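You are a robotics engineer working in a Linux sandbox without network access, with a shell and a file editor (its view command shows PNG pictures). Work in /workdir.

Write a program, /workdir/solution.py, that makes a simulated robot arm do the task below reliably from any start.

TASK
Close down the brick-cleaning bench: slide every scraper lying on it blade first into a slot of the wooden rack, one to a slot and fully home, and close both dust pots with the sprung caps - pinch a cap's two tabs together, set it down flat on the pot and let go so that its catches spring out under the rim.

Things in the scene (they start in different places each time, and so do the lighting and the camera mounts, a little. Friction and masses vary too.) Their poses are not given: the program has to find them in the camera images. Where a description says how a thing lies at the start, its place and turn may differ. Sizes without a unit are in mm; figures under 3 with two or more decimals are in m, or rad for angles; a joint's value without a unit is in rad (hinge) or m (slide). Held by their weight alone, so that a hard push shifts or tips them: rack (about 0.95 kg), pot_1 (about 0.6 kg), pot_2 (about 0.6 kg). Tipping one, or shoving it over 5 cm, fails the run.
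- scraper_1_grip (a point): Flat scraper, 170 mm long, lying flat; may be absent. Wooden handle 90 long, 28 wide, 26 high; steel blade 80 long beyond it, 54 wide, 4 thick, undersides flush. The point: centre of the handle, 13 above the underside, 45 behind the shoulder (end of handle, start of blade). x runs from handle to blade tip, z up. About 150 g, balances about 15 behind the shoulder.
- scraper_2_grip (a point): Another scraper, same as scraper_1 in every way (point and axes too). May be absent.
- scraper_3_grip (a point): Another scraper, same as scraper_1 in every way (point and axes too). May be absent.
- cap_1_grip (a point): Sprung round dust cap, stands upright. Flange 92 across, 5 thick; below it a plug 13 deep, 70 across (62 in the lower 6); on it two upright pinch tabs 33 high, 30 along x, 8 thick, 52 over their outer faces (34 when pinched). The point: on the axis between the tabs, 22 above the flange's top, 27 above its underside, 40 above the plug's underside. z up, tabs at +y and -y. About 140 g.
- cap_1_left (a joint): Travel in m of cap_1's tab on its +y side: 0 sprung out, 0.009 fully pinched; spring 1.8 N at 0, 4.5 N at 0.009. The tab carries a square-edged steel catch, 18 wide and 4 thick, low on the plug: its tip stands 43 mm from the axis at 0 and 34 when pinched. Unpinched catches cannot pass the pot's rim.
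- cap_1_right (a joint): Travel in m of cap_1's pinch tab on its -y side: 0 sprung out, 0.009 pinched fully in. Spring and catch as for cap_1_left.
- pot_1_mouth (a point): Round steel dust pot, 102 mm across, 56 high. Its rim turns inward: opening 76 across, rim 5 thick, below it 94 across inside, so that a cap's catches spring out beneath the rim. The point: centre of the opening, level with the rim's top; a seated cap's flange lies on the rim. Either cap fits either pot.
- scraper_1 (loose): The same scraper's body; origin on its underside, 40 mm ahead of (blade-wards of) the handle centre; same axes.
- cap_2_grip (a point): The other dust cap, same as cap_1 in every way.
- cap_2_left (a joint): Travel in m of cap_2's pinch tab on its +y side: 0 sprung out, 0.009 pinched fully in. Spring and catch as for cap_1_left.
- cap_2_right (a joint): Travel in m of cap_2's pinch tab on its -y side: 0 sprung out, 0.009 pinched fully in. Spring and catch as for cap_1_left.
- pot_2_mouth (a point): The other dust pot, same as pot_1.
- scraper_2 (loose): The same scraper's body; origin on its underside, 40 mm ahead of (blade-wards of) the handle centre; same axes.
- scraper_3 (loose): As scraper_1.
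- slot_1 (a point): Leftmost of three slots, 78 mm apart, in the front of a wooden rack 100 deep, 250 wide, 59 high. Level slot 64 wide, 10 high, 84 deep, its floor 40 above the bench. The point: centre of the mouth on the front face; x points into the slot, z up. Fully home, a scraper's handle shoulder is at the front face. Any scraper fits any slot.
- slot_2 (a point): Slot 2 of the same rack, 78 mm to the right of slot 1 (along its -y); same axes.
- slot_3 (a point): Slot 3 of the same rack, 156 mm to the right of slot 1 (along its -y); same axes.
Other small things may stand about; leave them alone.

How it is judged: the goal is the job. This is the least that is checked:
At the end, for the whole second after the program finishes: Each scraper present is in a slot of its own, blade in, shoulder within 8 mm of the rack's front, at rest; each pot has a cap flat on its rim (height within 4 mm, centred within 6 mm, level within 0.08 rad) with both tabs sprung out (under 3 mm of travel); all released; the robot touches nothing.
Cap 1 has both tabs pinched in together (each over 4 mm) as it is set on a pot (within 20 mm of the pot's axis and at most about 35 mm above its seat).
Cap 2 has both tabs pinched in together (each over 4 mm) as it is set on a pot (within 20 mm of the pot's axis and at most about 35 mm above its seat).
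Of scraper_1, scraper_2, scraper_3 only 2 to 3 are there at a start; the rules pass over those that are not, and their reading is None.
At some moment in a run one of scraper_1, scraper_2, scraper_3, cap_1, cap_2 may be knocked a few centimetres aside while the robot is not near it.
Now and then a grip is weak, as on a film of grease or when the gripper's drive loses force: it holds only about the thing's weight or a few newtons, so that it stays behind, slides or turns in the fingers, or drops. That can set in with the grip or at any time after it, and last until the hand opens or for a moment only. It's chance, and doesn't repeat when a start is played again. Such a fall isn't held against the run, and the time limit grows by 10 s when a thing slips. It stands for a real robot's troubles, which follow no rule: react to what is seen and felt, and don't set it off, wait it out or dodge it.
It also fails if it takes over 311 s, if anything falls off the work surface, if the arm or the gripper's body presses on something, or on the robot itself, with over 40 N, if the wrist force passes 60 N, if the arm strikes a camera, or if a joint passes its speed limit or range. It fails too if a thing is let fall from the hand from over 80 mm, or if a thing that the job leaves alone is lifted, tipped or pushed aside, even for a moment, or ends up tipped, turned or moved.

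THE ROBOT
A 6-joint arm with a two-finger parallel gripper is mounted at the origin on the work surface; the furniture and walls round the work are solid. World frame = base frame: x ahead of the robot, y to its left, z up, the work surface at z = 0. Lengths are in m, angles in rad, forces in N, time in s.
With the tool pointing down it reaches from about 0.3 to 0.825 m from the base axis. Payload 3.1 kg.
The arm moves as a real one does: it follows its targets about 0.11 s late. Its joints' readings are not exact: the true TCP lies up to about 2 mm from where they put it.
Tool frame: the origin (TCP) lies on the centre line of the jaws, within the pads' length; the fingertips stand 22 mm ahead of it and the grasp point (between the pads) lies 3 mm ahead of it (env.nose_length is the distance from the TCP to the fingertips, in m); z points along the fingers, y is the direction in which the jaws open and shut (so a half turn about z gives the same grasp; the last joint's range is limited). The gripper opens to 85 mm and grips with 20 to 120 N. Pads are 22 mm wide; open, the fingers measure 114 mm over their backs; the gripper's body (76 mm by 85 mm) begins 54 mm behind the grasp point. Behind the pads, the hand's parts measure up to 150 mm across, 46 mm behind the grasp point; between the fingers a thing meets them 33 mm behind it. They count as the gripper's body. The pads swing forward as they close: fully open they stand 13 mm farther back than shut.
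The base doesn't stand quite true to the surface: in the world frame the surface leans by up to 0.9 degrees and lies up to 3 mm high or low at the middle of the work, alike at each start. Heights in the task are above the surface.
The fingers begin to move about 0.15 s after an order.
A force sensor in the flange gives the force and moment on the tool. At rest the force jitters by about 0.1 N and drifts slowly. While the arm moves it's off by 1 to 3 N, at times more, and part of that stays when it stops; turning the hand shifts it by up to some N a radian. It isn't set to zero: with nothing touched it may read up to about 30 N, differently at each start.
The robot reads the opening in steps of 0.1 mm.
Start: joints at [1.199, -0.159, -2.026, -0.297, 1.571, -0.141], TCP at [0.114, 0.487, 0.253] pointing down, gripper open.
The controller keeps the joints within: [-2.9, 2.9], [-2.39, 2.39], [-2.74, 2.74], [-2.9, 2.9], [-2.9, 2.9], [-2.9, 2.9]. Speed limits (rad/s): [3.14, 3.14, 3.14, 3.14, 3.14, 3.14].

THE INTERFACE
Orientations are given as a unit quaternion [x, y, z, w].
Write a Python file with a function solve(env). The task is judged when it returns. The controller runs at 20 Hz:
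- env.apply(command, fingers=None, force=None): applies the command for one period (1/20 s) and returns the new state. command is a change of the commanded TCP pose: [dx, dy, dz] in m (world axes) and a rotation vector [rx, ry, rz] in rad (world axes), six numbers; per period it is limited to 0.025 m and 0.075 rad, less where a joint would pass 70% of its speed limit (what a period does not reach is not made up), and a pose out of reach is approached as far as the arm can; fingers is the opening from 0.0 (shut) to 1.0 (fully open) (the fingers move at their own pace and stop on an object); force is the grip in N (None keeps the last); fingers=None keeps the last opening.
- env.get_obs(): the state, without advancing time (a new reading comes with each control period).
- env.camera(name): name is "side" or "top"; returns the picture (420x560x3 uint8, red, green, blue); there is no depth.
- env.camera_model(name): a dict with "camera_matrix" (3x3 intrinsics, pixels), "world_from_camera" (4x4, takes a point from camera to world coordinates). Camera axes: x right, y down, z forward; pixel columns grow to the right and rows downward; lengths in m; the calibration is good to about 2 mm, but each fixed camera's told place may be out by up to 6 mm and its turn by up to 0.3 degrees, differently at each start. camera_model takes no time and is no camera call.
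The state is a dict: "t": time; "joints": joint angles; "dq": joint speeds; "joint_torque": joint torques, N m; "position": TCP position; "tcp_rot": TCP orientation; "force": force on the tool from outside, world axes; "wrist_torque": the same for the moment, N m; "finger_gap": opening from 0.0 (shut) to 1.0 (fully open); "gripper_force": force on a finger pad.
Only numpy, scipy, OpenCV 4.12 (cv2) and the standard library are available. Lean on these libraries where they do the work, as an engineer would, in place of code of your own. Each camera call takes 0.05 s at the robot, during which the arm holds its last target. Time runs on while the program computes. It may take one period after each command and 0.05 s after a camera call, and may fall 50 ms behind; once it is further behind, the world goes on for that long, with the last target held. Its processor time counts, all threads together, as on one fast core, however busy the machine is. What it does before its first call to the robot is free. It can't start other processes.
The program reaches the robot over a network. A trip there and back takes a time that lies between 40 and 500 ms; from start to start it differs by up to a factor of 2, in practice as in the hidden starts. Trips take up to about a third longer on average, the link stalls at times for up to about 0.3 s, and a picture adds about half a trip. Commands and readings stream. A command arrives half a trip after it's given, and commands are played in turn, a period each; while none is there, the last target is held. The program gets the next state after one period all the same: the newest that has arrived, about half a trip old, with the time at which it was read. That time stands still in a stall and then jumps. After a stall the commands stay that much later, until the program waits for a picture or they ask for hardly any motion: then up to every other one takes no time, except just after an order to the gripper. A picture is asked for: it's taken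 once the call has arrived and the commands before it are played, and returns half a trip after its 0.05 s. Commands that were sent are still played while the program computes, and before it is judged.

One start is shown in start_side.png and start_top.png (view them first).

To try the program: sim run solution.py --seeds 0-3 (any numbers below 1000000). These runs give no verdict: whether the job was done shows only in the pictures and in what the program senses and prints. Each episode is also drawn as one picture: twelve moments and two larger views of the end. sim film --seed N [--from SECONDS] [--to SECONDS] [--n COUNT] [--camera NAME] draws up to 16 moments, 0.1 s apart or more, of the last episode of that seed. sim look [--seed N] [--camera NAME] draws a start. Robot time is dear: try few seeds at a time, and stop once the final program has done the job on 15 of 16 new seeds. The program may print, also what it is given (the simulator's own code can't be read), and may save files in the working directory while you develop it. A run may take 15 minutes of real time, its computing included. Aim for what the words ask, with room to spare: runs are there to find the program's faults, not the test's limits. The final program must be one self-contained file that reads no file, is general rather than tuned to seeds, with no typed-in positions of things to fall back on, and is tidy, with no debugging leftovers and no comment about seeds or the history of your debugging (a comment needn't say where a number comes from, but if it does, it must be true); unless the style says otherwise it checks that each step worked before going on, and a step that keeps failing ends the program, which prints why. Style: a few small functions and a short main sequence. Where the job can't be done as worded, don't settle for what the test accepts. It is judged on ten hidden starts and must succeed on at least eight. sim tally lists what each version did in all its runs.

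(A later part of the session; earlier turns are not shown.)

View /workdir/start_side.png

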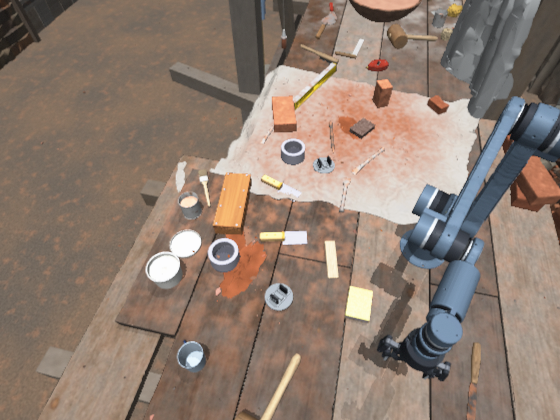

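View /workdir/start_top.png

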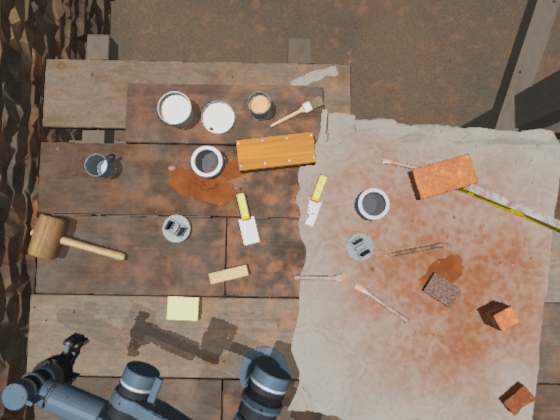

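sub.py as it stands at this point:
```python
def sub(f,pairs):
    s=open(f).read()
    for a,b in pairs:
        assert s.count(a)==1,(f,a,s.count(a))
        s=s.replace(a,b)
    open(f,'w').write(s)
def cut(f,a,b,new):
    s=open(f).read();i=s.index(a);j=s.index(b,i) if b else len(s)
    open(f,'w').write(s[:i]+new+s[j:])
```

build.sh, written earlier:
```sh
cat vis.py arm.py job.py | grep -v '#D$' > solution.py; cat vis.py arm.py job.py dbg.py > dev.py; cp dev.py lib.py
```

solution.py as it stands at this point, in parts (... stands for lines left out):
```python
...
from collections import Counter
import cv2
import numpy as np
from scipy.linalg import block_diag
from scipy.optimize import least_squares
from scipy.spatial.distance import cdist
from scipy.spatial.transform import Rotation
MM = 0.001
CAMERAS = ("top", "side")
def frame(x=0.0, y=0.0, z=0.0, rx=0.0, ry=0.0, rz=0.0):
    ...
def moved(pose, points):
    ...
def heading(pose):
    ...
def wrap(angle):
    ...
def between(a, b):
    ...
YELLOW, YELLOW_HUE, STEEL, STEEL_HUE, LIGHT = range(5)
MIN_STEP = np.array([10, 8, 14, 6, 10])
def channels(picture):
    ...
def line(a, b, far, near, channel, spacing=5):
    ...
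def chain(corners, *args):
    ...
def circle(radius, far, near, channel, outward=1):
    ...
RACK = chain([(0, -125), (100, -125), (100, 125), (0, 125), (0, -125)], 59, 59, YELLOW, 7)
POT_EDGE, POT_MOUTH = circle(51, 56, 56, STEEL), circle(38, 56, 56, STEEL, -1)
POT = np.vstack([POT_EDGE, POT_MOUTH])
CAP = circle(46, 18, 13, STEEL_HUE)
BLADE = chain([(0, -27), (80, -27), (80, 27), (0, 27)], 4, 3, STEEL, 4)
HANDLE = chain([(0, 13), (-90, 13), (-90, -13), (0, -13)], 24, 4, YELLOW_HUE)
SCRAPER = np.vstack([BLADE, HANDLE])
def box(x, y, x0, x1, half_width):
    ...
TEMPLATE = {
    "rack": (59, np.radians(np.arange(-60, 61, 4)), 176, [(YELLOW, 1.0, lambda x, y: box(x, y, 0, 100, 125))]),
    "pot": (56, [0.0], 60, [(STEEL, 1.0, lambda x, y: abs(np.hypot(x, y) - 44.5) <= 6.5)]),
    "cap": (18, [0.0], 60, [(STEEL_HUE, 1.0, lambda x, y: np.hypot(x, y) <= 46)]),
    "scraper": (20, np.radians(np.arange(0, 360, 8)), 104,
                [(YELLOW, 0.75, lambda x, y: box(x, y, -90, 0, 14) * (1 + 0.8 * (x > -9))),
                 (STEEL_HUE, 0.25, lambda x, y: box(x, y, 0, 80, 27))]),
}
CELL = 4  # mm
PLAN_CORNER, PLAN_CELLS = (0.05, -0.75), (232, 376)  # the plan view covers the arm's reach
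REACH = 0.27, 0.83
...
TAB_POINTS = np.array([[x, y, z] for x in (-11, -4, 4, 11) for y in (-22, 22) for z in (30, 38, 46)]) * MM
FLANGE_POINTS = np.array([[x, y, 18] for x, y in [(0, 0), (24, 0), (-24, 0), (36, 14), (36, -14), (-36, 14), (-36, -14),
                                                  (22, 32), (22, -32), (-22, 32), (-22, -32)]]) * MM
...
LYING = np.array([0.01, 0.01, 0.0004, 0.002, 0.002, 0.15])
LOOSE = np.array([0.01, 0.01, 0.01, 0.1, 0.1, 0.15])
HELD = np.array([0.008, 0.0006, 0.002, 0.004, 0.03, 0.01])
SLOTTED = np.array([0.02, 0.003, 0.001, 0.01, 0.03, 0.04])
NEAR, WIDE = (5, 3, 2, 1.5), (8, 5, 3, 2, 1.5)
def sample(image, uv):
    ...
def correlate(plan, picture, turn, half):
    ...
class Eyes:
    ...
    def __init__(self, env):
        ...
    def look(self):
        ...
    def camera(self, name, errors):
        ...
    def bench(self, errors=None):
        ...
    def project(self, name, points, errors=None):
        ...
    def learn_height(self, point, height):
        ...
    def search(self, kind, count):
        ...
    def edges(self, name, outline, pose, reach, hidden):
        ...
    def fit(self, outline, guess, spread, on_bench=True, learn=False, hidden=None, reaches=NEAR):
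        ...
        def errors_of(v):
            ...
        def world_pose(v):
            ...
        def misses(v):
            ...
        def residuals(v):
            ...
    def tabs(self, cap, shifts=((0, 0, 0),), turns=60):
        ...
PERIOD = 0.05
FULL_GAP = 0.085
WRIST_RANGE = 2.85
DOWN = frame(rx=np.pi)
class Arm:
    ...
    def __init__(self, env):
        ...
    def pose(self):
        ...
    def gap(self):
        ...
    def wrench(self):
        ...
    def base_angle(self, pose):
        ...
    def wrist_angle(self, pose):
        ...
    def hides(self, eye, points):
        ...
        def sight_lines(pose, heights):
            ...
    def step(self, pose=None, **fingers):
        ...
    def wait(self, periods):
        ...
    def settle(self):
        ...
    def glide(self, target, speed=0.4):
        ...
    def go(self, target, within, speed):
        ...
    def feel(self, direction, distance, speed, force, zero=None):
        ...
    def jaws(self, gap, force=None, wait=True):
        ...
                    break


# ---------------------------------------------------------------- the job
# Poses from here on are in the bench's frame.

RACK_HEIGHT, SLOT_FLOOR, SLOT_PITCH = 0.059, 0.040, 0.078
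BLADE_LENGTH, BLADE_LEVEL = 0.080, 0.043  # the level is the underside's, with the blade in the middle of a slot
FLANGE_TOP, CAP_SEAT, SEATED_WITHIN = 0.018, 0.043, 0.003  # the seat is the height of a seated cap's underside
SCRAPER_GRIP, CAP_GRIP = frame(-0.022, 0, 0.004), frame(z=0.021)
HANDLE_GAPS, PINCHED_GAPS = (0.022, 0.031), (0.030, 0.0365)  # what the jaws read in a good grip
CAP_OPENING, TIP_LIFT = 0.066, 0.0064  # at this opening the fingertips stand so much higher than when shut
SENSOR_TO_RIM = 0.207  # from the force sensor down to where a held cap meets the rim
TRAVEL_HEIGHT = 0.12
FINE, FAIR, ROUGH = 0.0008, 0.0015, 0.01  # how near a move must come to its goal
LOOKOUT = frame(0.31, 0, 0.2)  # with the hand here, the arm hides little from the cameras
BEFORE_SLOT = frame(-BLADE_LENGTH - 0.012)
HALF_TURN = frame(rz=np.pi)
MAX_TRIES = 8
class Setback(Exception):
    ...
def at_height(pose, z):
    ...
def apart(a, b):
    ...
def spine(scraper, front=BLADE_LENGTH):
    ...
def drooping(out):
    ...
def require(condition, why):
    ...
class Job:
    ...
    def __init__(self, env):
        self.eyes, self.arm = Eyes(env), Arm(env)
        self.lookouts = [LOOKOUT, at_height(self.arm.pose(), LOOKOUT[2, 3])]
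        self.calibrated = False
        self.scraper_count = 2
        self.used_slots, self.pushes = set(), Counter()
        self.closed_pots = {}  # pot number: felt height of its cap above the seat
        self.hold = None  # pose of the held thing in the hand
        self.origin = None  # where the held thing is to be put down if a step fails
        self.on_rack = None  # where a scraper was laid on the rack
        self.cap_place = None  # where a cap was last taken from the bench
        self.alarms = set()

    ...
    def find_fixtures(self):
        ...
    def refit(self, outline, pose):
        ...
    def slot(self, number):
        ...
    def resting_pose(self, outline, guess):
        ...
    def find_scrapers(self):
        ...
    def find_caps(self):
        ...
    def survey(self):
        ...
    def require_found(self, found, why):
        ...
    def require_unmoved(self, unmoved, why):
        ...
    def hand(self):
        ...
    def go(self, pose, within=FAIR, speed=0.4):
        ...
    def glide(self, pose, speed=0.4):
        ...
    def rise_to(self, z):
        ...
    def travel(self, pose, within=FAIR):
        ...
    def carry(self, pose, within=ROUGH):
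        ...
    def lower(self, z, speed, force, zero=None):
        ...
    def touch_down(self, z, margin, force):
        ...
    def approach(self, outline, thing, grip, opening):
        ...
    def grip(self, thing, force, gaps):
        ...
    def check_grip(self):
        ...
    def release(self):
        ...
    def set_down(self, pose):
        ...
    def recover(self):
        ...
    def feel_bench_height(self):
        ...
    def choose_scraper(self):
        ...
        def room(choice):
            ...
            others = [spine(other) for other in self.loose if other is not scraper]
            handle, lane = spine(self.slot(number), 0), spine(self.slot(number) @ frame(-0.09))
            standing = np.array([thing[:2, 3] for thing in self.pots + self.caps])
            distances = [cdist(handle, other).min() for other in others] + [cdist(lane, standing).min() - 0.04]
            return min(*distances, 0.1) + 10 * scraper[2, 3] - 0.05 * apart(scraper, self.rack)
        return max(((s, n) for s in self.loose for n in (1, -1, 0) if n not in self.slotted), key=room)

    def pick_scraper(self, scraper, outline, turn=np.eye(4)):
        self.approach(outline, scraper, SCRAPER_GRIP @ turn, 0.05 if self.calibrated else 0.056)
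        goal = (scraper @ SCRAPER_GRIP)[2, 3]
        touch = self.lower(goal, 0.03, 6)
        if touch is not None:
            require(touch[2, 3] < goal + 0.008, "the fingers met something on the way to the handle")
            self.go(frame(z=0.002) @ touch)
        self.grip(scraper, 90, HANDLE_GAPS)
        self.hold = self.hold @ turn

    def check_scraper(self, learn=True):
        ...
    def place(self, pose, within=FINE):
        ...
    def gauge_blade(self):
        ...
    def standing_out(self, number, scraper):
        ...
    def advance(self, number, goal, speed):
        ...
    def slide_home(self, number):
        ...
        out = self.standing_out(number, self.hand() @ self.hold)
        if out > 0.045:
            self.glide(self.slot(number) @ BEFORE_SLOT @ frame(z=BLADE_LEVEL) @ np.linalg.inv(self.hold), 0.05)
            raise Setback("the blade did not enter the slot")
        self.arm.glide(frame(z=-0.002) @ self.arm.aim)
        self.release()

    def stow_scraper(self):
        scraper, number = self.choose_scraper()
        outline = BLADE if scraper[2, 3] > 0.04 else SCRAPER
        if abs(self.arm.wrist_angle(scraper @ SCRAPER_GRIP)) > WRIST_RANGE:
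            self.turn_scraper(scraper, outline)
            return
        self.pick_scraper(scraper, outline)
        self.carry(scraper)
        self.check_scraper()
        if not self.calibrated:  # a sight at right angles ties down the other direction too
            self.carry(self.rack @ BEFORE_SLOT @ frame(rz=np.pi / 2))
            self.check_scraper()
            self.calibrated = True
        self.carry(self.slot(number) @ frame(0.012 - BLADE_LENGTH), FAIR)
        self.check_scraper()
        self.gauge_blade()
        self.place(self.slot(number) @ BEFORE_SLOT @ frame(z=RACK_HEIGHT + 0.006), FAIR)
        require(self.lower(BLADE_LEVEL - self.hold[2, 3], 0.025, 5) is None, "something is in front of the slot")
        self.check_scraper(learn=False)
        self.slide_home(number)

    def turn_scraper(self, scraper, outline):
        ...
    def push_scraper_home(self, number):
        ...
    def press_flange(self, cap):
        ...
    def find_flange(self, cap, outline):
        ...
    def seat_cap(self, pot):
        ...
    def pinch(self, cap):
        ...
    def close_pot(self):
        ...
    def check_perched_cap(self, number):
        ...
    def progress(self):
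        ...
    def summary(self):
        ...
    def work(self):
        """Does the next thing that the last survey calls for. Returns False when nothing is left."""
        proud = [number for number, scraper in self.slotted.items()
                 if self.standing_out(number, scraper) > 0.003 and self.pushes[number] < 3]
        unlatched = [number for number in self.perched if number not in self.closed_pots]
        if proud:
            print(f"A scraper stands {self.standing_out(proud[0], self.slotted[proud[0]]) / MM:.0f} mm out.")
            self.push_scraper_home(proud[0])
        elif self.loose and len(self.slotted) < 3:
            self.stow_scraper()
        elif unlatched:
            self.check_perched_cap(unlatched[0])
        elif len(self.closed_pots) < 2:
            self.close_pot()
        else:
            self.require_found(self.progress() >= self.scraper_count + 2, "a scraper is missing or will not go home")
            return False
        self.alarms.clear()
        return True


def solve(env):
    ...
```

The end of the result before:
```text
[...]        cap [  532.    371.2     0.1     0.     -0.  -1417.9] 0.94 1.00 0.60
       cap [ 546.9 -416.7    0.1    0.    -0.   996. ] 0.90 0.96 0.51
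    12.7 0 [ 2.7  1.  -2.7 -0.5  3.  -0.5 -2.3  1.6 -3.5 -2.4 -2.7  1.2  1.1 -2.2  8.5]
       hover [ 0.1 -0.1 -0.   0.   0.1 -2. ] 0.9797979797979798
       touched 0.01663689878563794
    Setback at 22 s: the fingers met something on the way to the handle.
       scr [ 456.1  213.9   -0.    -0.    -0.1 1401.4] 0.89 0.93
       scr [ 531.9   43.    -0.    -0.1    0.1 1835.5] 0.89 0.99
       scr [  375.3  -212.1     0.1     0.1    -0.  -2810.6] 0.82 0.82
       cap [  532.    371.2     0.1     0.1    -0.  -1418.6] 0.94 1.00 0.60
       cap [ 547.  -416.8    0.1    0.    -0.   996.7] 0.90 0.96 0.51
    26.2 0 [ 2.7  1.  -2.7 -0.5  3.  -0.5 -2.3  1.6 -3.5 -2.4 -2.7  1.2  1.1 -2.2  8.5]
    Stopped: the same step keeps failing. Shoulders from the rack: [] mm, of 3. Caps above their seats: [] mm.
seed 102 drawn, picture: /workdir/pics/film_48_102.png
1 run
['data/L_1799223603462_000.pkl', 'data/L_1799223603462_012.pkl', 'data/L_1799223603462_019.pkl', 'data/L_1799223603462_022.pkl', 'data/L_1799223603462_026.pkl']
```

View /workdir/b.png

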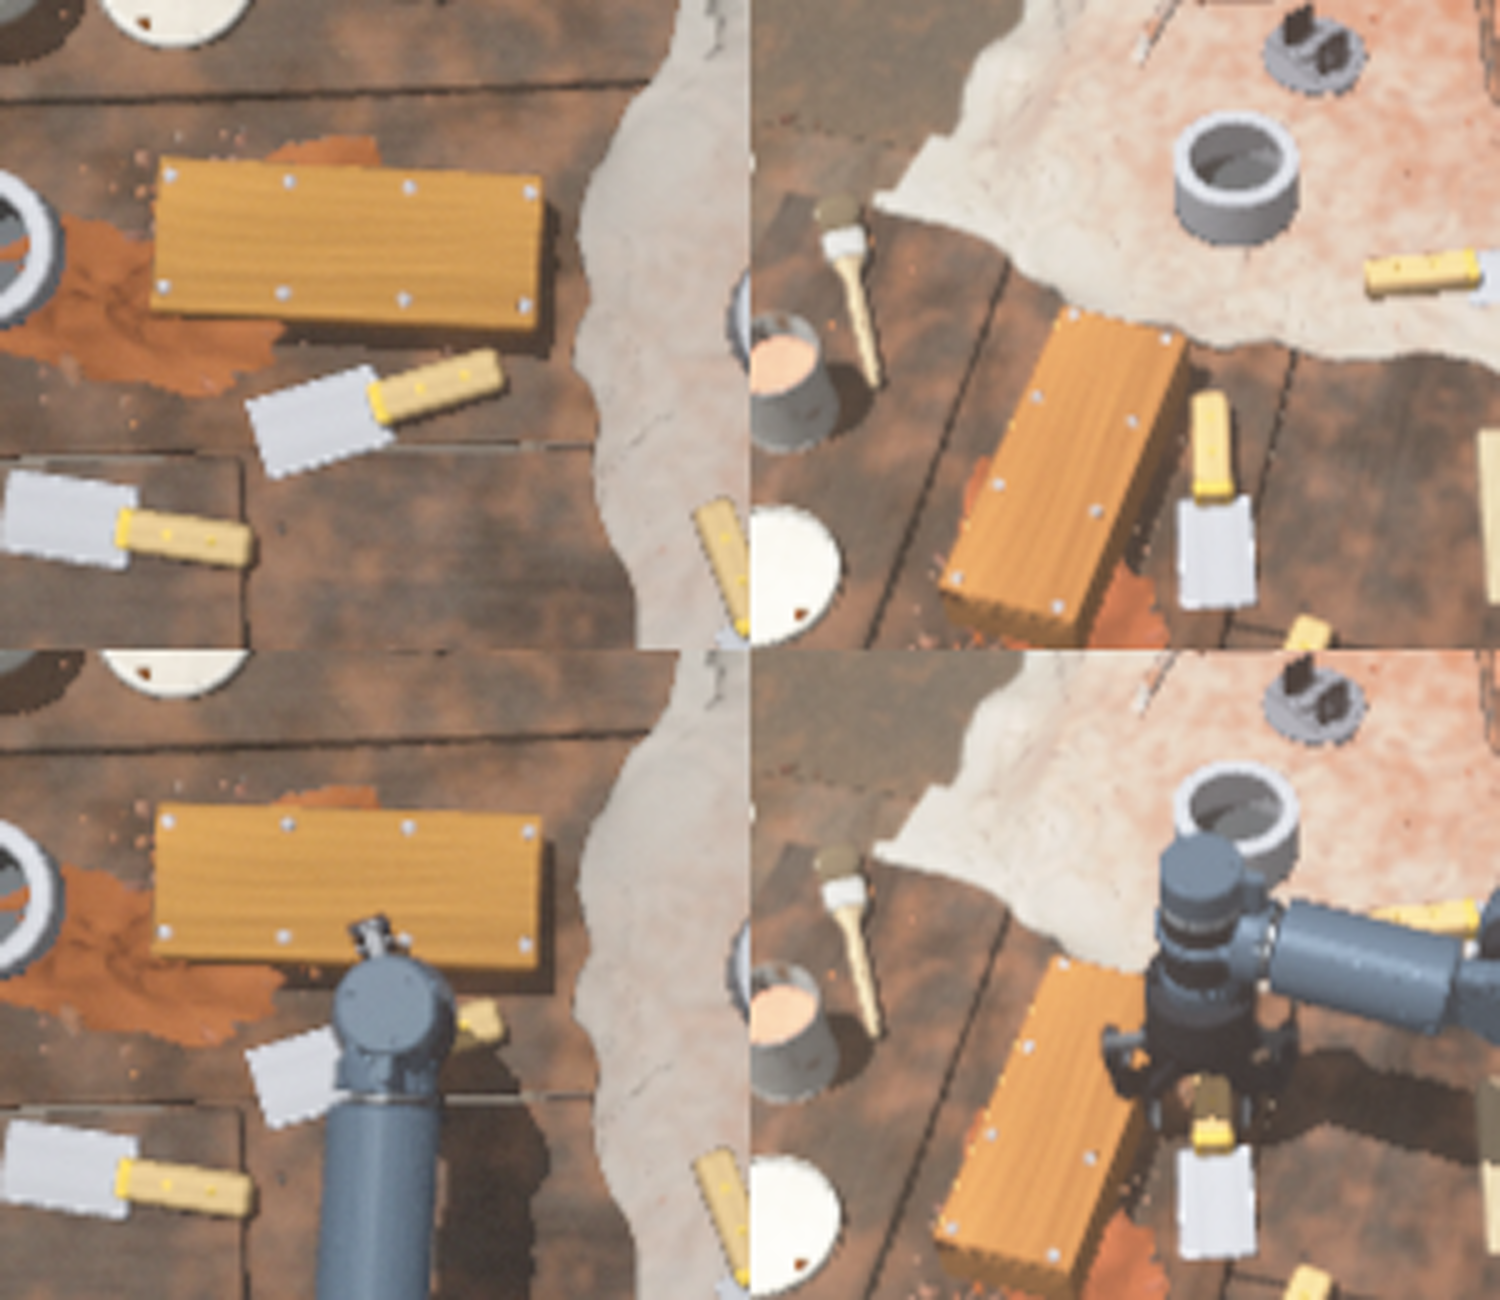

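```bash
cd /workdir; python3 - <<'E'
from sub import *
sub('job.py',[
('''    def pick_scraper(''','''    def cramped_side(self, scraper):
        """The side of a lying scraper (1 left, -1 right) on which the rack or a pot leaves a finger no room, or 0."""
        for side in (1, -1):
            knuckle = moved(scraper @ SCRAPER_GRIP, np.array([[-0.012, side * 0.06, 0], [0.012, side * 0.06, 0]]))
            x, y, _ = moved(np.linalg.inv(self.rack), knuckle).T
            near_pot = cdist(knuckle[:, :2], [pot[:2, 3] for pot in self.pots]).min() < 0.049
            if scraper[2, 3] < 0.005 and (near_pot or box(x, y, 0, 0.1, 0.125).any()):
                return side
        return 0

    def drag_clear(self, scraper, side):
        """Presses the shut fingertips on the handle and draws the scraper away from that side."""
        self.drags += 1
        spot = scraper @ frame(-0.018, 0, HANDLE_HEIGHT)
        spot = min(spot, spot @ HALF_TURN, key=lambda pose: abs(self.arm.wrist_angle(pose)))
        self.arm.jaws(0, 20, wait=False)
        self.travel(frame(z=0.04) @ spot)
        touch = self.touch_down(HANDLE_HEIGHT, 0.006, 4)
        require(touch is not None and touch[2, 3] < HANDLE_HEIGHT + 0.006, "the scraper's handle was not felt")
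        self.arm.glide(frame(*self.eyes.bench()[:3, :3] @ scraper[:3, 1] * -side * 0.035) @ self.arm.aim, 0.04)

    def pick_scraper('''),
("BLADE_LENGTH, BLADE_LEVEL = ","HANDLE_HEIGHT = 0.026\nBLADE_LENGTH, BLADE_LEVEL = "),
("        self.used_slots, self.pushes = set(), Counter()\n","        self.used_slots, self.pushes, self.drags = set(), Counter(), 0\n"),
('''    def stow_scraper(self):
        scraper, number = self.choose_scraper()
        outline = BLADE if scraper[2, 3] > 0.04 else SCRAPER
        if abs(self.arm.wrist_angle(scraper @ SCRAPER_GRIP)) > WRIST_RANGE:
            self.turn_scraper(scraper, outline)
            return
        self.pick_scraper(scraper, outline)
''','''    def clear_scraper(self):
        """Stows one scraper, or first brings it to where it can be taken."""
        scraper, number = self.choose_scraper()
        outline = BLADE if scraper[2, 3] > 0.04 else SCRAPER
        side = self.cramped_side(scraper)
        if side and self.drags < 3:
            self.drag_clear(scraper, side)
        elif abs(self.arm.wrist_angle(scraper @ SCRAPER_GRIP)) > WRIST_RANGE:
            self.turn_scraper(scraper, outline)
        else:
            self.stow_scraper(scraper, outline, number)

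    def stow_scraper(self, scraper, outline, number):
        self.pick_scraper(scraper, outline)
'''),
("            self.stow_scraper()\n","            self.clear_scraper()\n"),
])
E
sh build.sh; python3 -m pyflakes solution.py; awk 'length>120' solution.py; sim run dev.py --seeds 102,1 > r.txt;  grep -v '^       \(cap\|slot\|slid\|perched\) ' r.txt
```

```text
seed 102: ran (178.16 s, 13.72 s of it while the program computed)
  peaks (forces smoothed over 0.04 s; joint_speed as a share of its limit): {'wrist_N': 15.18, 'joint_speed': 0.45}
  printed:
       scr [ 494.5   12.2    0.     0.2   -0.1 1777.6] 0.91 0.93
       scr [ 455.7  213.9   -0.    -0.    -0.1 1398.7] 0.89 0.95
       scr [  375.4  -212.1     0.      0.2     0.  -2813.7] 0.83 0.96
       scr [ 456.1  213.9    0.    -0.    -0.1 1401.9] 0.89 0.93
       scr [ 531.9   43.     0.    -0.1    0.1 1835.9] 0.89 0.99
       scr [  375.3  -212.1     0.1     0.1    -0.  -2810.6] 0.83 0.82
    12.6 0 [ 2.7  1.  -2.7 -0.5  3.  -0.5 -2.3  1.6 -3.5 -2.4 -2.7  1.2  1.1 -2.2  8.5]
       scr [ 498.7   34.3    0.1    0.     0.  1838.7] 0.90 0.96
       scr [ 456.1  213.9   -0.    -0.    -0.1 1401.9] 0.89 0.94
       scr [  375.2  -212.2     0.1     0.1    -0.  -2811.2] 0.83 0.82
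    26.1 0 [ 2.7  1.  -2.7 -0.5  3.  -0.5 -2.3  1.6 -3.5 -2.4 -2.7  1.2  1.1 -2.2  8.5]
       hover [ 0.1 -0.4  0.  -0.  -0.1  4.3] 0.97
       grip 0.026164871194379394 89.19917464256287 [23.1 -0.  -3.6]
       held [-0.2 -4.   0.  -0.1 -8.7  2.2] 1.00 88.8318657875061
       held [ 0.7 -0.1  0.2 -0.  11.1 -0.9] 0.96 88.83770227432251
       held [ 3.3 -0.7  1.9  0.1 24.  -7.7] 0.98 88.87105107307434
       gauge 0.3146318034101814
       held [ 0.4 -0.2  0.3 -0.5  2.9 -0.8] 1.00 88.74715089797974
       scr [ 452.1  214.6    0.    -0.    -0.1 1400.4] 0.90 0.93
       scr [  371.1  -210.8     0.1     0.1    -0.  -2811. ] 0.86 0.82
    56.9 1 [ 2.1  3.2 -1.4 -1.9  2.7 -0.1 -0.2  2.3 -2.8 -3.  -1.5  0.9  1.2 -1.4  9.6]
       hover [-0.1 -0.1 -0.  -0.1  0.  -0.6] 0.9411764705882353
       grip 0.026164871194379394 91.13152742385864 [22.3  0.7 -3.5]
       held [  0.9  -0.7   1.   -0.2 -15.2  -4.2] 0.95 90.55019974708557
       held [ 0.2 -0.3 -0.4 -0.2 13.3 -2.6] 0.99 90.45711636543274
       gauge 0.5116756786698387
       held [-0.2 -0.2 -0.3 -0.3 12.3 -1.3] 1.00 90.46294212341309
       scr [  370.9  -210.3     0.1     0.1    -0.  -2810.6] 0.87 0.84
    87.3 2 [ 1.7  3.4 -1.5 -2.1  2.6 -0.7  0.2  2.5 -3.2 -3.2 -1.7  0.2  1.2 -1.3  9.7]
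       hover [0.6 0.6 0.  0.  0.1 6.8] 0.6067415730337079
       grip 0.02604145199063232 92.40687489509583 [21.8  0.7 -5.9]
       held [-0.2  0.6  2.4 -0.4 19.1 -5.9] 0.75 91.72745704650879
       held [ 0.3 -0.  -0.1 -0.2 -8.6 -1.5] 0.97 91.6884434223175
       gauge -0.8841502339716132
       held [ 0.3 -0.1 -0.3 -0.3  3.5 -2.9] 1.00 91.6742205619812
    123.2 3 [ 1.5  3.6 -0.6 -2.1  2.3  0.3  0.2  2.4 -2.8 -3.7 -1.5  1.2  1.2 -0.9 10. ]
       hover [ 0.  -0.3 -0.  -0.   0.   0.5] 1.0
       press -1.1198119346698814
       grip 0.031471896955503516 32.60455012321472 [ -0.3   1.  -23.6]
       seat 0.08196500939306617 [-1.8 -0.5  9.7] [-20.2  -3.7] 0.031471896955503516 32.59003937244415 [ 1.4 -0.6]
       press 42.82163185218728
    147.0 4 [ 1.4  3.6 -0.2 -2.   2.4  0.4  0.1  2.7 -3.2 -3.5 -1.5  1.1  0.9 -2.9  7.8]
       hover [  -0.3    0.     0.1    0.     0.  -131.1] 0.9272727272727272
       press 0.7813841290115059
       grip 0.031471896955503516 33.50824177265167 [ -1.2  -1.4 -21.9]
       seat 0.034538970289027304 [-1.7  1.2 11.2] [-11.9  10.6] 0.031471896955503516 33.71256172657013 [ 0.9 -0.5]
       press 43.09217890695162
    174.6 5 [ 1.5  3.6 -0.  -2.   2.4  0.5  0.   3.  -3.5 -3.2 -1.4  1.   1.2 -3.8  9. ]
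    Done. Shoulders from the rack: [-0.1, 0.0, 0.2] mm, of 3. Caps above their seats: [-0.2, 0.1] mm.
seed 1: ran (180.07 s, 15.07 s of it while the program computed)
  peaks (forces smoothed over 0.04 s; joint_speed as a share of its limit): {'wrist_N': 14.84, 'joint_speed': 0.52}
  printed:
       scr [ 475.9 -268.7   -0.1    0.1   -0.  1096.7] 0.89 0.97
       scr [  548.3   -27.6     0.     -0.      0.  -1669.4] 0.86 0.80
       scr [ 535.5  157.7   -0.     0.1    0.1 1703. ] 0.85 0.98
       scr [ 476.2 -268.6   -0.     0.1   -0.  1097.1] 0.88 0.94
       scr [  548.6   -27.6     0.     -0.     -0.  -1670.9] 0.85 0.80
       scr [ 535.8  157.7   -0.     0.1    0.1 1703.4] 0.84 0.97
    12.6 0 [ 2.5 -0.7 -4.5  1.4  2.4  0.6  0.4  1.1 -3.8 -1.6 -1.1  0.2  1.1 -0.7  9.5]
       hover [-0.4 -0.7  0.  -0.  -0.   5.6] 0.7142857142857143
       grip 0.026164871194379394 89.37214851379395 [21.5 -0.5 -4.2]
       held [ 0.1 -0.8  0.  -0.1 15.6 -3.7] 1.00 89.1431736946106
       held [ 5.1 -0.6 -0.1  0.   0.7  0.3] 1.00 88.78859639167786
       held [-0.5  0.1 -0.5  0.2  6.5  2. ] 0.95 88.94649982452393
       gauge -0.8926839145416212
       held [ 0.2  0.2 -1.3 -0.7  3.8  1. ] 1.00 88.85574460029602
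       scr [ 536.3  155.7    0.     0.     0.2 1702.7] 0.88 0.99
       scr [ 432.2 -209.3   -0.1    0.1   -0.1  999.4] 0.86 0.93
    49.7 1 [ 3.2 -1.3 -3.8  1.5  3.1  0.6  0.8  0.2 -3.7 -1.1 -1.4  0.3  1.2 -2.8  9.2]
       hover [  0.2   0.4  -0.    0.    0.  -10.2] 0.9523809523809523
       grip 0.026164871194379394 90.4385232925415 [22.7  0.4 -3.3]
       held [-0.4 -0.4  0.1  0.2 12.6 -4.6] 1.00 90.11409401893616
       held [ -1.   -0.1   0.2  -0.4 -12.7  -1.7] 0.87 90.00846862792969
       gauge -0.03950287128084984
       held [ 0.7  0.1 -0.1 -0.6 -3.   0.5] 1.00 90.02773761749268
       scr [ 432.1 -209.4   -0.     0.1   -0.1 1000. ] 0.85 0.93
    79.2 2 [ 3.1 -1.2 -3.6  1.4  3.2  0.1  1.1 -0.1 -2.8 -1.3 -1.5 -0.4  1.3 -2.1  9.7]
       hover [-0.4 -0.1  0.   0.1 -0.   2.5] 0.8728813559322034
       grip 0.026164871194379394 90.6943953037262 [22.7  0.4 -4. ]
       held [  0.2  -0.2   1.5   0.3 -15.2  -1.4] 0.91 90.17269849777222
    Setback at 93 s: the jaws are 0 mm apart.
       scr [ 430.6 -215.    -0.     0.2   -0.1 1051.8] 0.85 0.94
    95.4 2 [ 3.2 -1.3 -3.9  1.3  3.1  0.2  1.5 -0.1 -2.8 -1.5 -1.8  0.4  1.1 -1.5  9.4]
       hover [-0.2  0.  -0.   0.1  0.   1.9] 0.8512396694214877
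       grip 0.026164871194379394 91.08928084373474 [21.7  0.4 -4.8]
       held [ -0.2  -0.    0.6   0.3 -13.1  -0.6] 0.88 90.55201292037964
       held [ 1.   0.3 -2.5 -0.7 35.   0.5] 0.96 93.05236458778381
       gauge 5.098453755491075
       held [ 0.4  0.1 -1.  -0.7 -2.5 -1.1] 1.00 93.07138323783875
    125.5 3 [ 3.2 -1.4 -4.1  1.2  3.2  0.4  1.8 -0.5 -2.9 -1.7 -1.9  1.   1.2 -1.4  9.4]
       hover [  0.9  -0.    0.    0.    0.  143.6] 0.9318181818181818
       press 0.9619057548529326
       grip 0.03171873536299766 33.42913627624512 [ -0.8  -1.  -20.4]
       seat 0.17033129187532126 [-2.5  1.2 10.9] [-1.8 -4. ] 0.03171873536299766 33.00374150276184 [ 0.4 -1.4]
       press 43.20587428852149
    150.4 4 [ 3.2 -1.4 -3.8  1.2  3.2  0.4  1.8 -0.1 -3.3 -1.3 -1.8  1.   1.6 -3.1 10.7]
       hover [ 0.1 -0.  -0.1  0.  -0.  -0. ] 1.0
       press -0.8138080598329434
       grip 0.031471896955503516 33.67505729198456 [ -1.6  -0.3 -23.2]
       seat 0.0844724248480162 [-2.8 -1.  10.7] [-9.8 -6.9] 0.031471896955503516 33.187540769577026 [ 1.2 -0.7]
       press 42.978082349809185
    176.5 5 [ 3.1 -1.4 -3.6  1.3  3.3  0.5  1.8  0.1 -3.6 -1.2 -1.8  0.9  1.2 -3.9  8.9]
    Done. Shoulders from the rack: [-0.2, 0.5, -0.8] mm, of 3. Caps above their seats: [0.2, -0.0] mm.
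seed 1 drawn, picture: /workdir/pics/film_50_1.png
seed 102 drawn, picture: /workdir/pics/film_50_102.png
2 run
```

```bash
cd /workdir; md5sum solution.py; sim run solution.py --seeds 200-203 | tee f1.txt; sim run solution.py --seeds 204-207 | tee f2.txt
```

```text
8e3bf11068d6539d7a6b94188d02d650  solution.py
seed 200: ran (131.55 s, 10.57 s of it while the program computed)
  peaks (forces smoothed over 0.04 s; joint_speed as a share of its limit): {'wrist_N': 13.48, 'joint_speed': 0.43}
  printed:
    Done. Shoulders from the rack: [0.1, -0.3] mm, of 2. Caps above their seats: [-0.3, -0.1] mm.
seed 201: ran (123.32 s, 10.58 s of it while the program computed)
  peaks (forces smoothed over 0.04 s; joint_speed as a share of its limit): {'wrist_N': 13.46, 'joint_speed': 0.51}
  printed:
    Done. Shoulders from the rack: [0.9, 0.3] mm, of 2. Caps above their seats: [0.3, -0.1] mm.
seed 202: ran (150.69 s, 12.46 s of it while the program computed)
  peaks (forces smoothed over 0.04 s; joint_speed as a share of its limit): {'wrist_N': 17.12, 'joint_speed': 0.45}
  printed:
    Done. Shoulders from the rack: [0.2, 1.1] mm, of 2. Caps above their seats: [0.1, -0.1] mm.
seed 203: ran (187.17 s, 13.97 s of it while the program computed)
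  peaks (forces smoothed over 0.04 s; joint_speed as a share of its limit): {'wrist_N': 12.98, 'joint_speed': 0.43}
  printed:
    Done. Shoulders from the rack: [-0.7, -0.5, -1.9] mm, of 3. Caps above their seats: [-0.0, -0.2] mm.
seed 200 drawn, picture: /workdir/pics/film_54_200.png
seed 201 drawn, picture: /workdir/pics/film_54_201.png
seed 202 drawn, picture: /workdir/pics/film_54_202.png
seed 203 drawn, picture: /workdir/pics/film_54_203.png
4 run
seed 204: ran (195.98 s, 15.39 s of it while the program computed)
  peaks (forces smoothed over 0.04 s; joint_speed as a share of its limit): {'wrist_N': 18.75, 'joint_speed': 0.45}
  printed:
    Done. Shoulders from the rack: [-0.1, 0.1, -0.2] mm, of 3. Caps above their seats: [-0.6, -0.0] mm.
seed 205: ran (213.89 s, 19.07 s of it while the program computed)
  peaks (forces smoothed over 0.04 s; joint_speed as a share of its limit): {'wrist_N': 14.62, 'joint_speed': 0.46}
  printed:
    Setback at 19 s: the thing is no longer where it was.
    Setback at 107 s: the thing is no longer where it was.
    Setback at 119 s: the scraper has slipped in the fingers.
    Done. Shoulders from the rack: [-0.2, -0.6, -0.5] mm, of 3. Caps above their seats: [-0.1, -0.4] mm.
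seed 206: ran (172.87 s, 12.78 s of it while the program computed)
  peaks (forces smoothed over 0.04 s; joint_speed as a share of its limit): {'wrist_N': 18.39, 'joint_speed': 0.45}
  printed:
    Done. Shoulders from the rack: [-0.4, -0.0, -0.3] mm, of 3. Caps above their seats: [0.2, 0.0] mm.
seed 207: ran (184.24 s, 14.23 s of it while the program computed)
  peaks (forces smoothed over 0.04 s; joint_speed as a share of its limit): {'wrist_N': 14.46, 'joint_speed': 0.46}
  printed:
    Setback at 54 s: the scraper has slipped in the fingers.
    Done. Shoulders from the rack: [-1.0, 0.4, -1.7] mm, of 3. Caps above their seats: [0.5, -0.3] mm.
seed 204 drawn, picture: /workdir/pics/film_58_204.png
seed 205 drawn, picture: /workdir/pics/film_58_205.png
seed 206 drawn, picture: /workdir/pics/film_58_206.png
seed 207 drawn, picture: /workdir/pics/film_58_207.png
4 run
```

```bash
cd /workdir; sim run solution.py --seeds 208-211 | tee f3.txt; sim run solution.py --seeds 212-215 | tee f4.txt
```

View /workdir/pics/film_58_205.png

```text
seed 208: ran (163.59 s, 11.83 s of it while the program computed)
  peaks (forces smoothed over 0.04 s; joint_speed as a share of its limit): {'wrist_N': 12.83, 'joint_speed': 0.45}
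  printed:
    Done. Shoulders from the rack: [0.2, 0.1, -1.8] mm, of 3. Caps above their seats: [0.1, -0.2] mm.
seed 209: ran (155.04 s, 11.67 s of it while the program computed)
  peaks (forces smoothed over 0.04 s; joint_speed as a share of its limit): {'wrist_N': 12.9, 'joint_speed': 0.45}
  printed:
    Done. Shoulders from the rack: [0.2, -0.1] mm, of 2. Caps above their seats: [0.2, 0.1] mm.
seed 210: ran (173.32 s, 14.37 s of it while the program computed)
  peaks (forces smoothed over 0.04 s; joint_speed as a share of its limit): {'wrist_N': 14.49, 'joint_speed': 0.45}
  printed:
    Setback at 90 s: the jaws are 0 mm apart.
    Done. Shoulders from the rack: [0.1, -0.7, -0.0] mm, of 3. Caps above their seats: [0.0, -0.3] mm.
seed 211: ran (164.5 s, 12.48 s of it while the program computed)
  peaks (forces smoothed over 0.04 s; joint_speed as a share of its limit): {'wrist_N': 13.27, 'joint_speed': 0.45}
  printed:
    Done. Shoulders from the rack: [0.7, 0.2, -1.2] mm, of 3. Caps above their seats: [0.4, 0.2] mm.
seed 208 drawn, picture: /workdir/pics/film_62_208.png
seed 209 drawn, picture: /workdir/pics/film_62_209.png
seed 210 drawn, picture: /workdir/pics/film_62_210.png
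seed 211 drawn, picture: /workdir/pics/film_62_211.png
4 run
seed 212: ran (161.97 s, 12.28 s of it while the program computed)
  peaks (forces smoothed over 0.04 s; joint_speed as a share of its limit): {'wrist_N': 13.37, 'joint_speed': 0.46}
  printed:
    Done. Shoulders from the rack: [-1.0, -0.1, -1.1] mm, of 3. Caps above their seats: [0.9, -0.1] mm.
seed 213: ran (211.72 s, 17.85 s of it while the program computed)
  peaks (forces smoothed over 0.04 s; joint_speed as a share of its limit): {'wrist_N': 17.84, 'joint_speed': 0.5}
  printed:
    Setback at 40 s: the grip is weak.
    Done. Shoulders from the rack: [0.4, -0.6, 0.2] mm, of 3. Caps above their seats: [1.1, -0.1] mm.
seed 214: ran (180.34 s, 15.31 s of it while the program computed)
  peaks (forces smoothed over 0.04 s; joint_speed as a share of its limit): {'wrist_N': 14.79, 'joint_speed': 0.46}
  printed:
    Setback at 87 s: the jaws are 0 mm apart.
    Done. Shoulders from the rack: [-0.3, 0.4, -0.8] mm, of 3. Caps above their seats: [0.1, 0.1] mm.
seed 215: ran (185.61 s, 13.58 s of it while the program computed)
  peaks (forces smoothed over 0.04 s; joint_speed as a share of its limit): {'wrist_N': 12.9, 'joint_speed': 0.49}
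  printed:
    Setback at 59 s: the grip is weak.
    Done. Shoulders from the rack: [-0.1, 0.4, -0.2] mm, of 3. Caps above their seats: [0.1, 0.1] mm.
seed 212 drawn, picture: /workdir/pics/film_66_212.png
seed 213 drawn, picture: /workdir/pics/film_66_213.png
seed 214 drawn, picture: /workdir/pics/film_66_214.png
seed 215 drawn, picture: /workdir/pics/film_66_215.png
4 run
```

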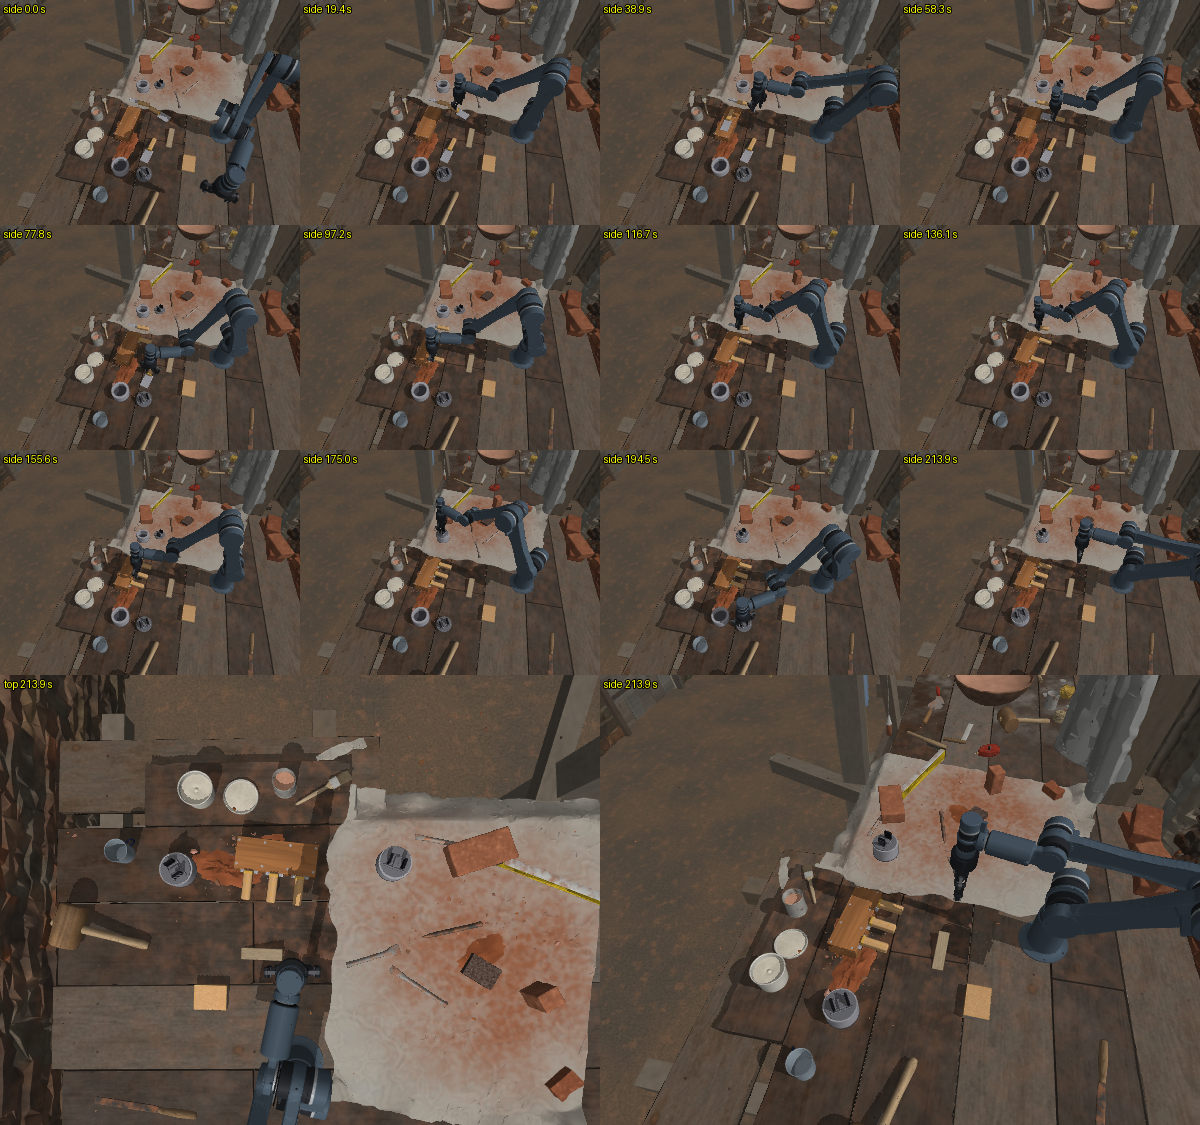

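```bash
cd /workdir; python3 -c "
import cv2,glob,numpy as np
T=[]
for s in range(200,216):
  a=cv2.imread(glob.glob('pics/film_*_%d.png'%s)[0])[800:1040,100:480];a=cv2.convertScaleAbs(a,alpha=1.3);cv2.putText(a,str(s),(3,16),0,.55,(255,255,255),2);T.append(a)
cv2.imwrite('a.png',cv2.resize(np.vstack([np.hstack(T[i:i+4]) for i in range(0,16,4)]),None,fx=1.3,fy=1.3,interpolation=cv2.INTER_CUBIC))"; sim tally | tail -8; md5sum solution.py; grep -n '#D\|six(\|pickle\|seed' solution.py; sed -n '/def find_fixtures/,/def survey/p' solution.py
```

View /workdir/a.png

```text
version 7, devi.py: 2 runs, on seeds 7-8; peak wrist force 35 N, highest fall 20 mm, largest shift of a thing to be left alone 0 mm
version 8, dev.py: 4 runs, on seeds 13-16; peak wrist force 20 N, highest fall 0 mm, largest shift of a thing to be left alone 0 mm
version 9, dev.py: 4 runs, on seeds 8,17,20,23; peak wrist force 16 N, highest fall 0 mm, largest shift of a thing to be left alone 0 mm
version 10, devi.py: 2 runs, on seeds 8,20; peak wrist force 26 N, highest fall 11 mm, largest shift of a thing to be left alone 0 mm
version 11, solution.py: 4 runs, on seeds 100-103; peak wrist force 25 N, highest fall 0 mm, largest shift of a thing to be left alone 0 mm
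version 12, d1.py: 1 runs, on seeds 102; peak wrist force 23 N, highest fall 0 mm, largest shift of a thing to be left alone 0 mm
version 13, dev.py: 2 runs, on seeds 1,102; peak wrist force 15 N, highest fall 27 mm, largest shift of a thing to be left alone 0 mm
version 14, solution.py as it stands: 16 runs, on seeds 200-215; peak wrist force 19 N, highest fall 0 mm, largest shift of a thing to be left alone 0 mm
8e3bf11068d6539d7a6b94188d02d650  solution.py
    def find_fixtures(self):
        eyes = self.eyes
        eyes.look()
        self.rack, share = eyes.fit(RACK, eyes.search("rack", 1)[0][1], LYING, learn=True, reaches=WIDE)
        require(share > 0.6, "the rack is not to be seen")
        pots = [eyes.fit(POT, guess, LYING, learn=True) for _, guess in eyes.search("pot", 4)]
        self.pots = [pot for pot, share in pots if share > 0.6][:2]
        require(len(self.pots) == 2, "two pots are not to be seen")
        self.find_scrapers()

    def refit(self, outline, pose):
        """A standing thing's pose in the latest pictures, or the old one if it is not seen well."""
        fitted, share = self.eyes.fit(outline, pose, LYING, hidden=self.arm.hides)
        return at_height(fitted, 0) if share > 0.5 else pose

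    def slot(self, number):
        return self.rack @ frame(y=number * SLOT_PITCH)

    def resting_pose(self, outline, guess):
        """Fits a thing flat on the bench or, where that is clearly better, propped on something."""
        flat = self.eyes.fit(outline, guess, LYING)
        if flat[1] > 0.8:
            return flat
        ray = self.eyes.camera("top", self.eyes.errors)[:3, 3] - guess[:3, 3]
        propped = max((self.eyes.fit(outline, frame(*ray * z / ray[2]) @ guess, LOOSE) for z in (0.005, 0.025, 0.05)),
                      key=lambda fit: fit[1])
        return propped if propped[1] > max(flat[1] + 0.2, 0.7) else flat

    def find_scrapers(self):
        """Sets slotted (slot number: pose of its scraper) and loose (poses of the other scrapers)."""
        self.slotted, self.loose = {}, []
        for number in self.used_slots:
            guesses = [self.slot(number) @ drooping(out * MM) for out in range(0, 76, 15)]
            pose, share = max((self.eyes.fit(HANDLE, guess, SLOTTED) for guess in guesses), key=lambda fit: fit[1])
            if share > 0.65:
                self.slotted[number] = pose
        if self.on_rack is not None:
            pose, share = self.eyes.fit(BLADE, self.on_rack, LYING)
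            if share > 0.7:
                self.loose.append(pose)
        for score, guess in self.eyes.search("scraper", 8):
            known = self.loose + list(self.slotted.values())
            if score > 0.6 and all(cdist(spine(guess, 0), spine(other, 0)).min(1).mean() > 0.025 for other in known):
                pose, share = self.resting_pose(SCRAPER, guess)
                if score + share > 1.3:
                    self.loose.append(pose)
        self.scraper_count = min(3, max(self.scraper_count, len(self.loose) + len(self.slotted)))

    def find_caps(self):
        """Sets perched (pot number: pose of the cap on it) and caps (poses of the other caps)."""
        self.perched, self.caps = {}, []
        for number, pot in enumerate(self.pots):
            if self.eyes.fit(POT_MOUTH, pot, LYING)[1] > 0.78:
                self.pots[number] = self.refit(POT, pot)
                self.closed_pots.pop(number, None)
                continue
            pot = self.pots[number] = self.refit(POT_EDGE, pot)
            across = np.arange(-0.024, 0.025, 0.003)
            shifts = [(x, y, z) for x in across for y in across for z in (0, 0.006, 0.012)]
            cap, contrast = self.eyes.tabs(at_height(pot, CAP_SEAT), shifts, 18)
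            if contrast > 0.3:
                self.perched[number] = self.eyes.tabs(cap)[0]
        for score, guess in self.eyes.search("cap", 6):
            if score > 0.65 and all(apart(guess, other) > 0.05 for other in self.pots + self.caps):
                pose, share = self.resting_pose(CAP, guess)
                pose, contrast = self.eyes.tabs(pose)
                if share > 0.5 and contrast > 0.3:
                    self.caps.append(pose)

    def survey(self):
```

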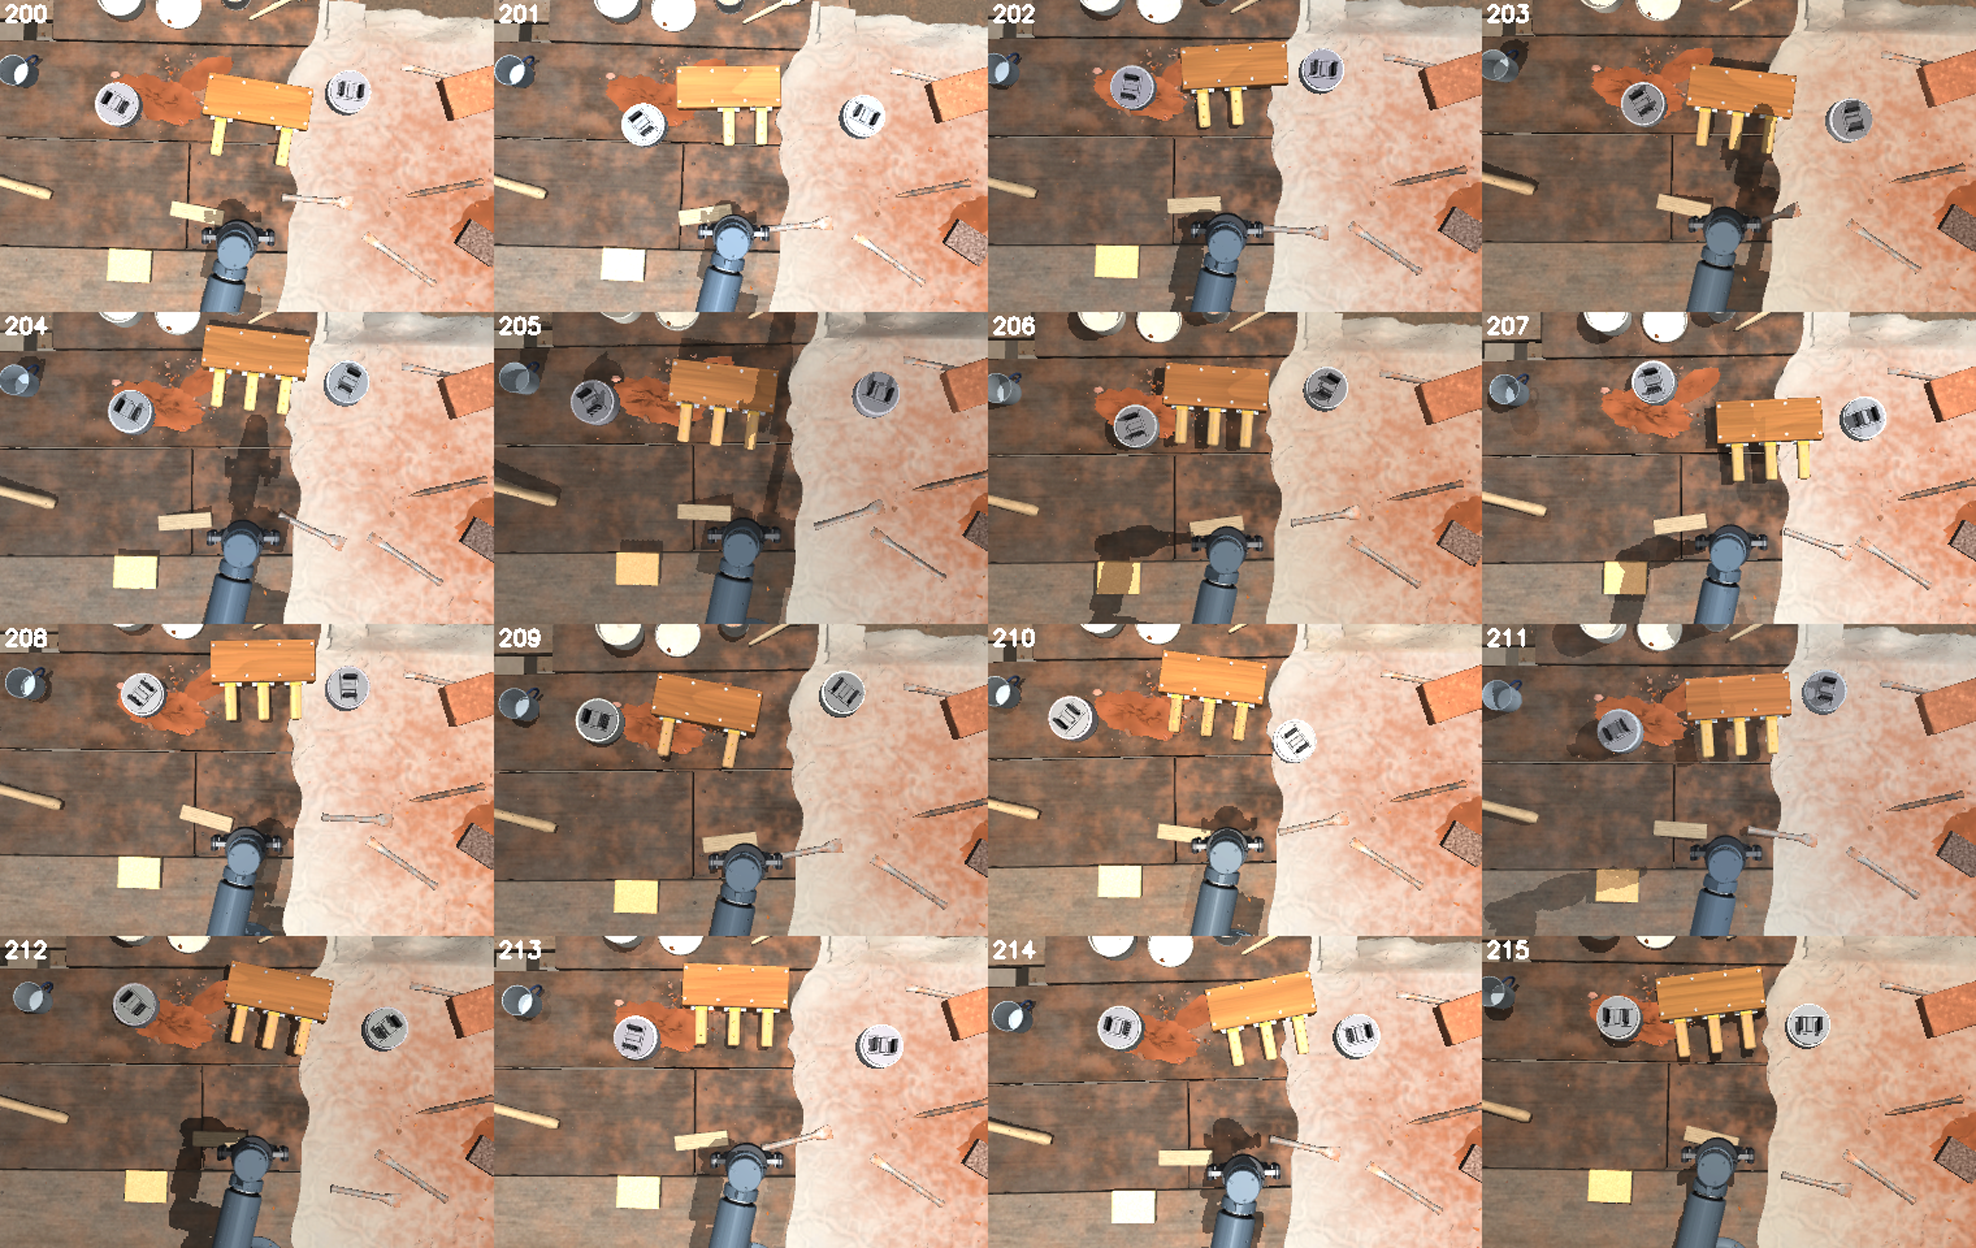

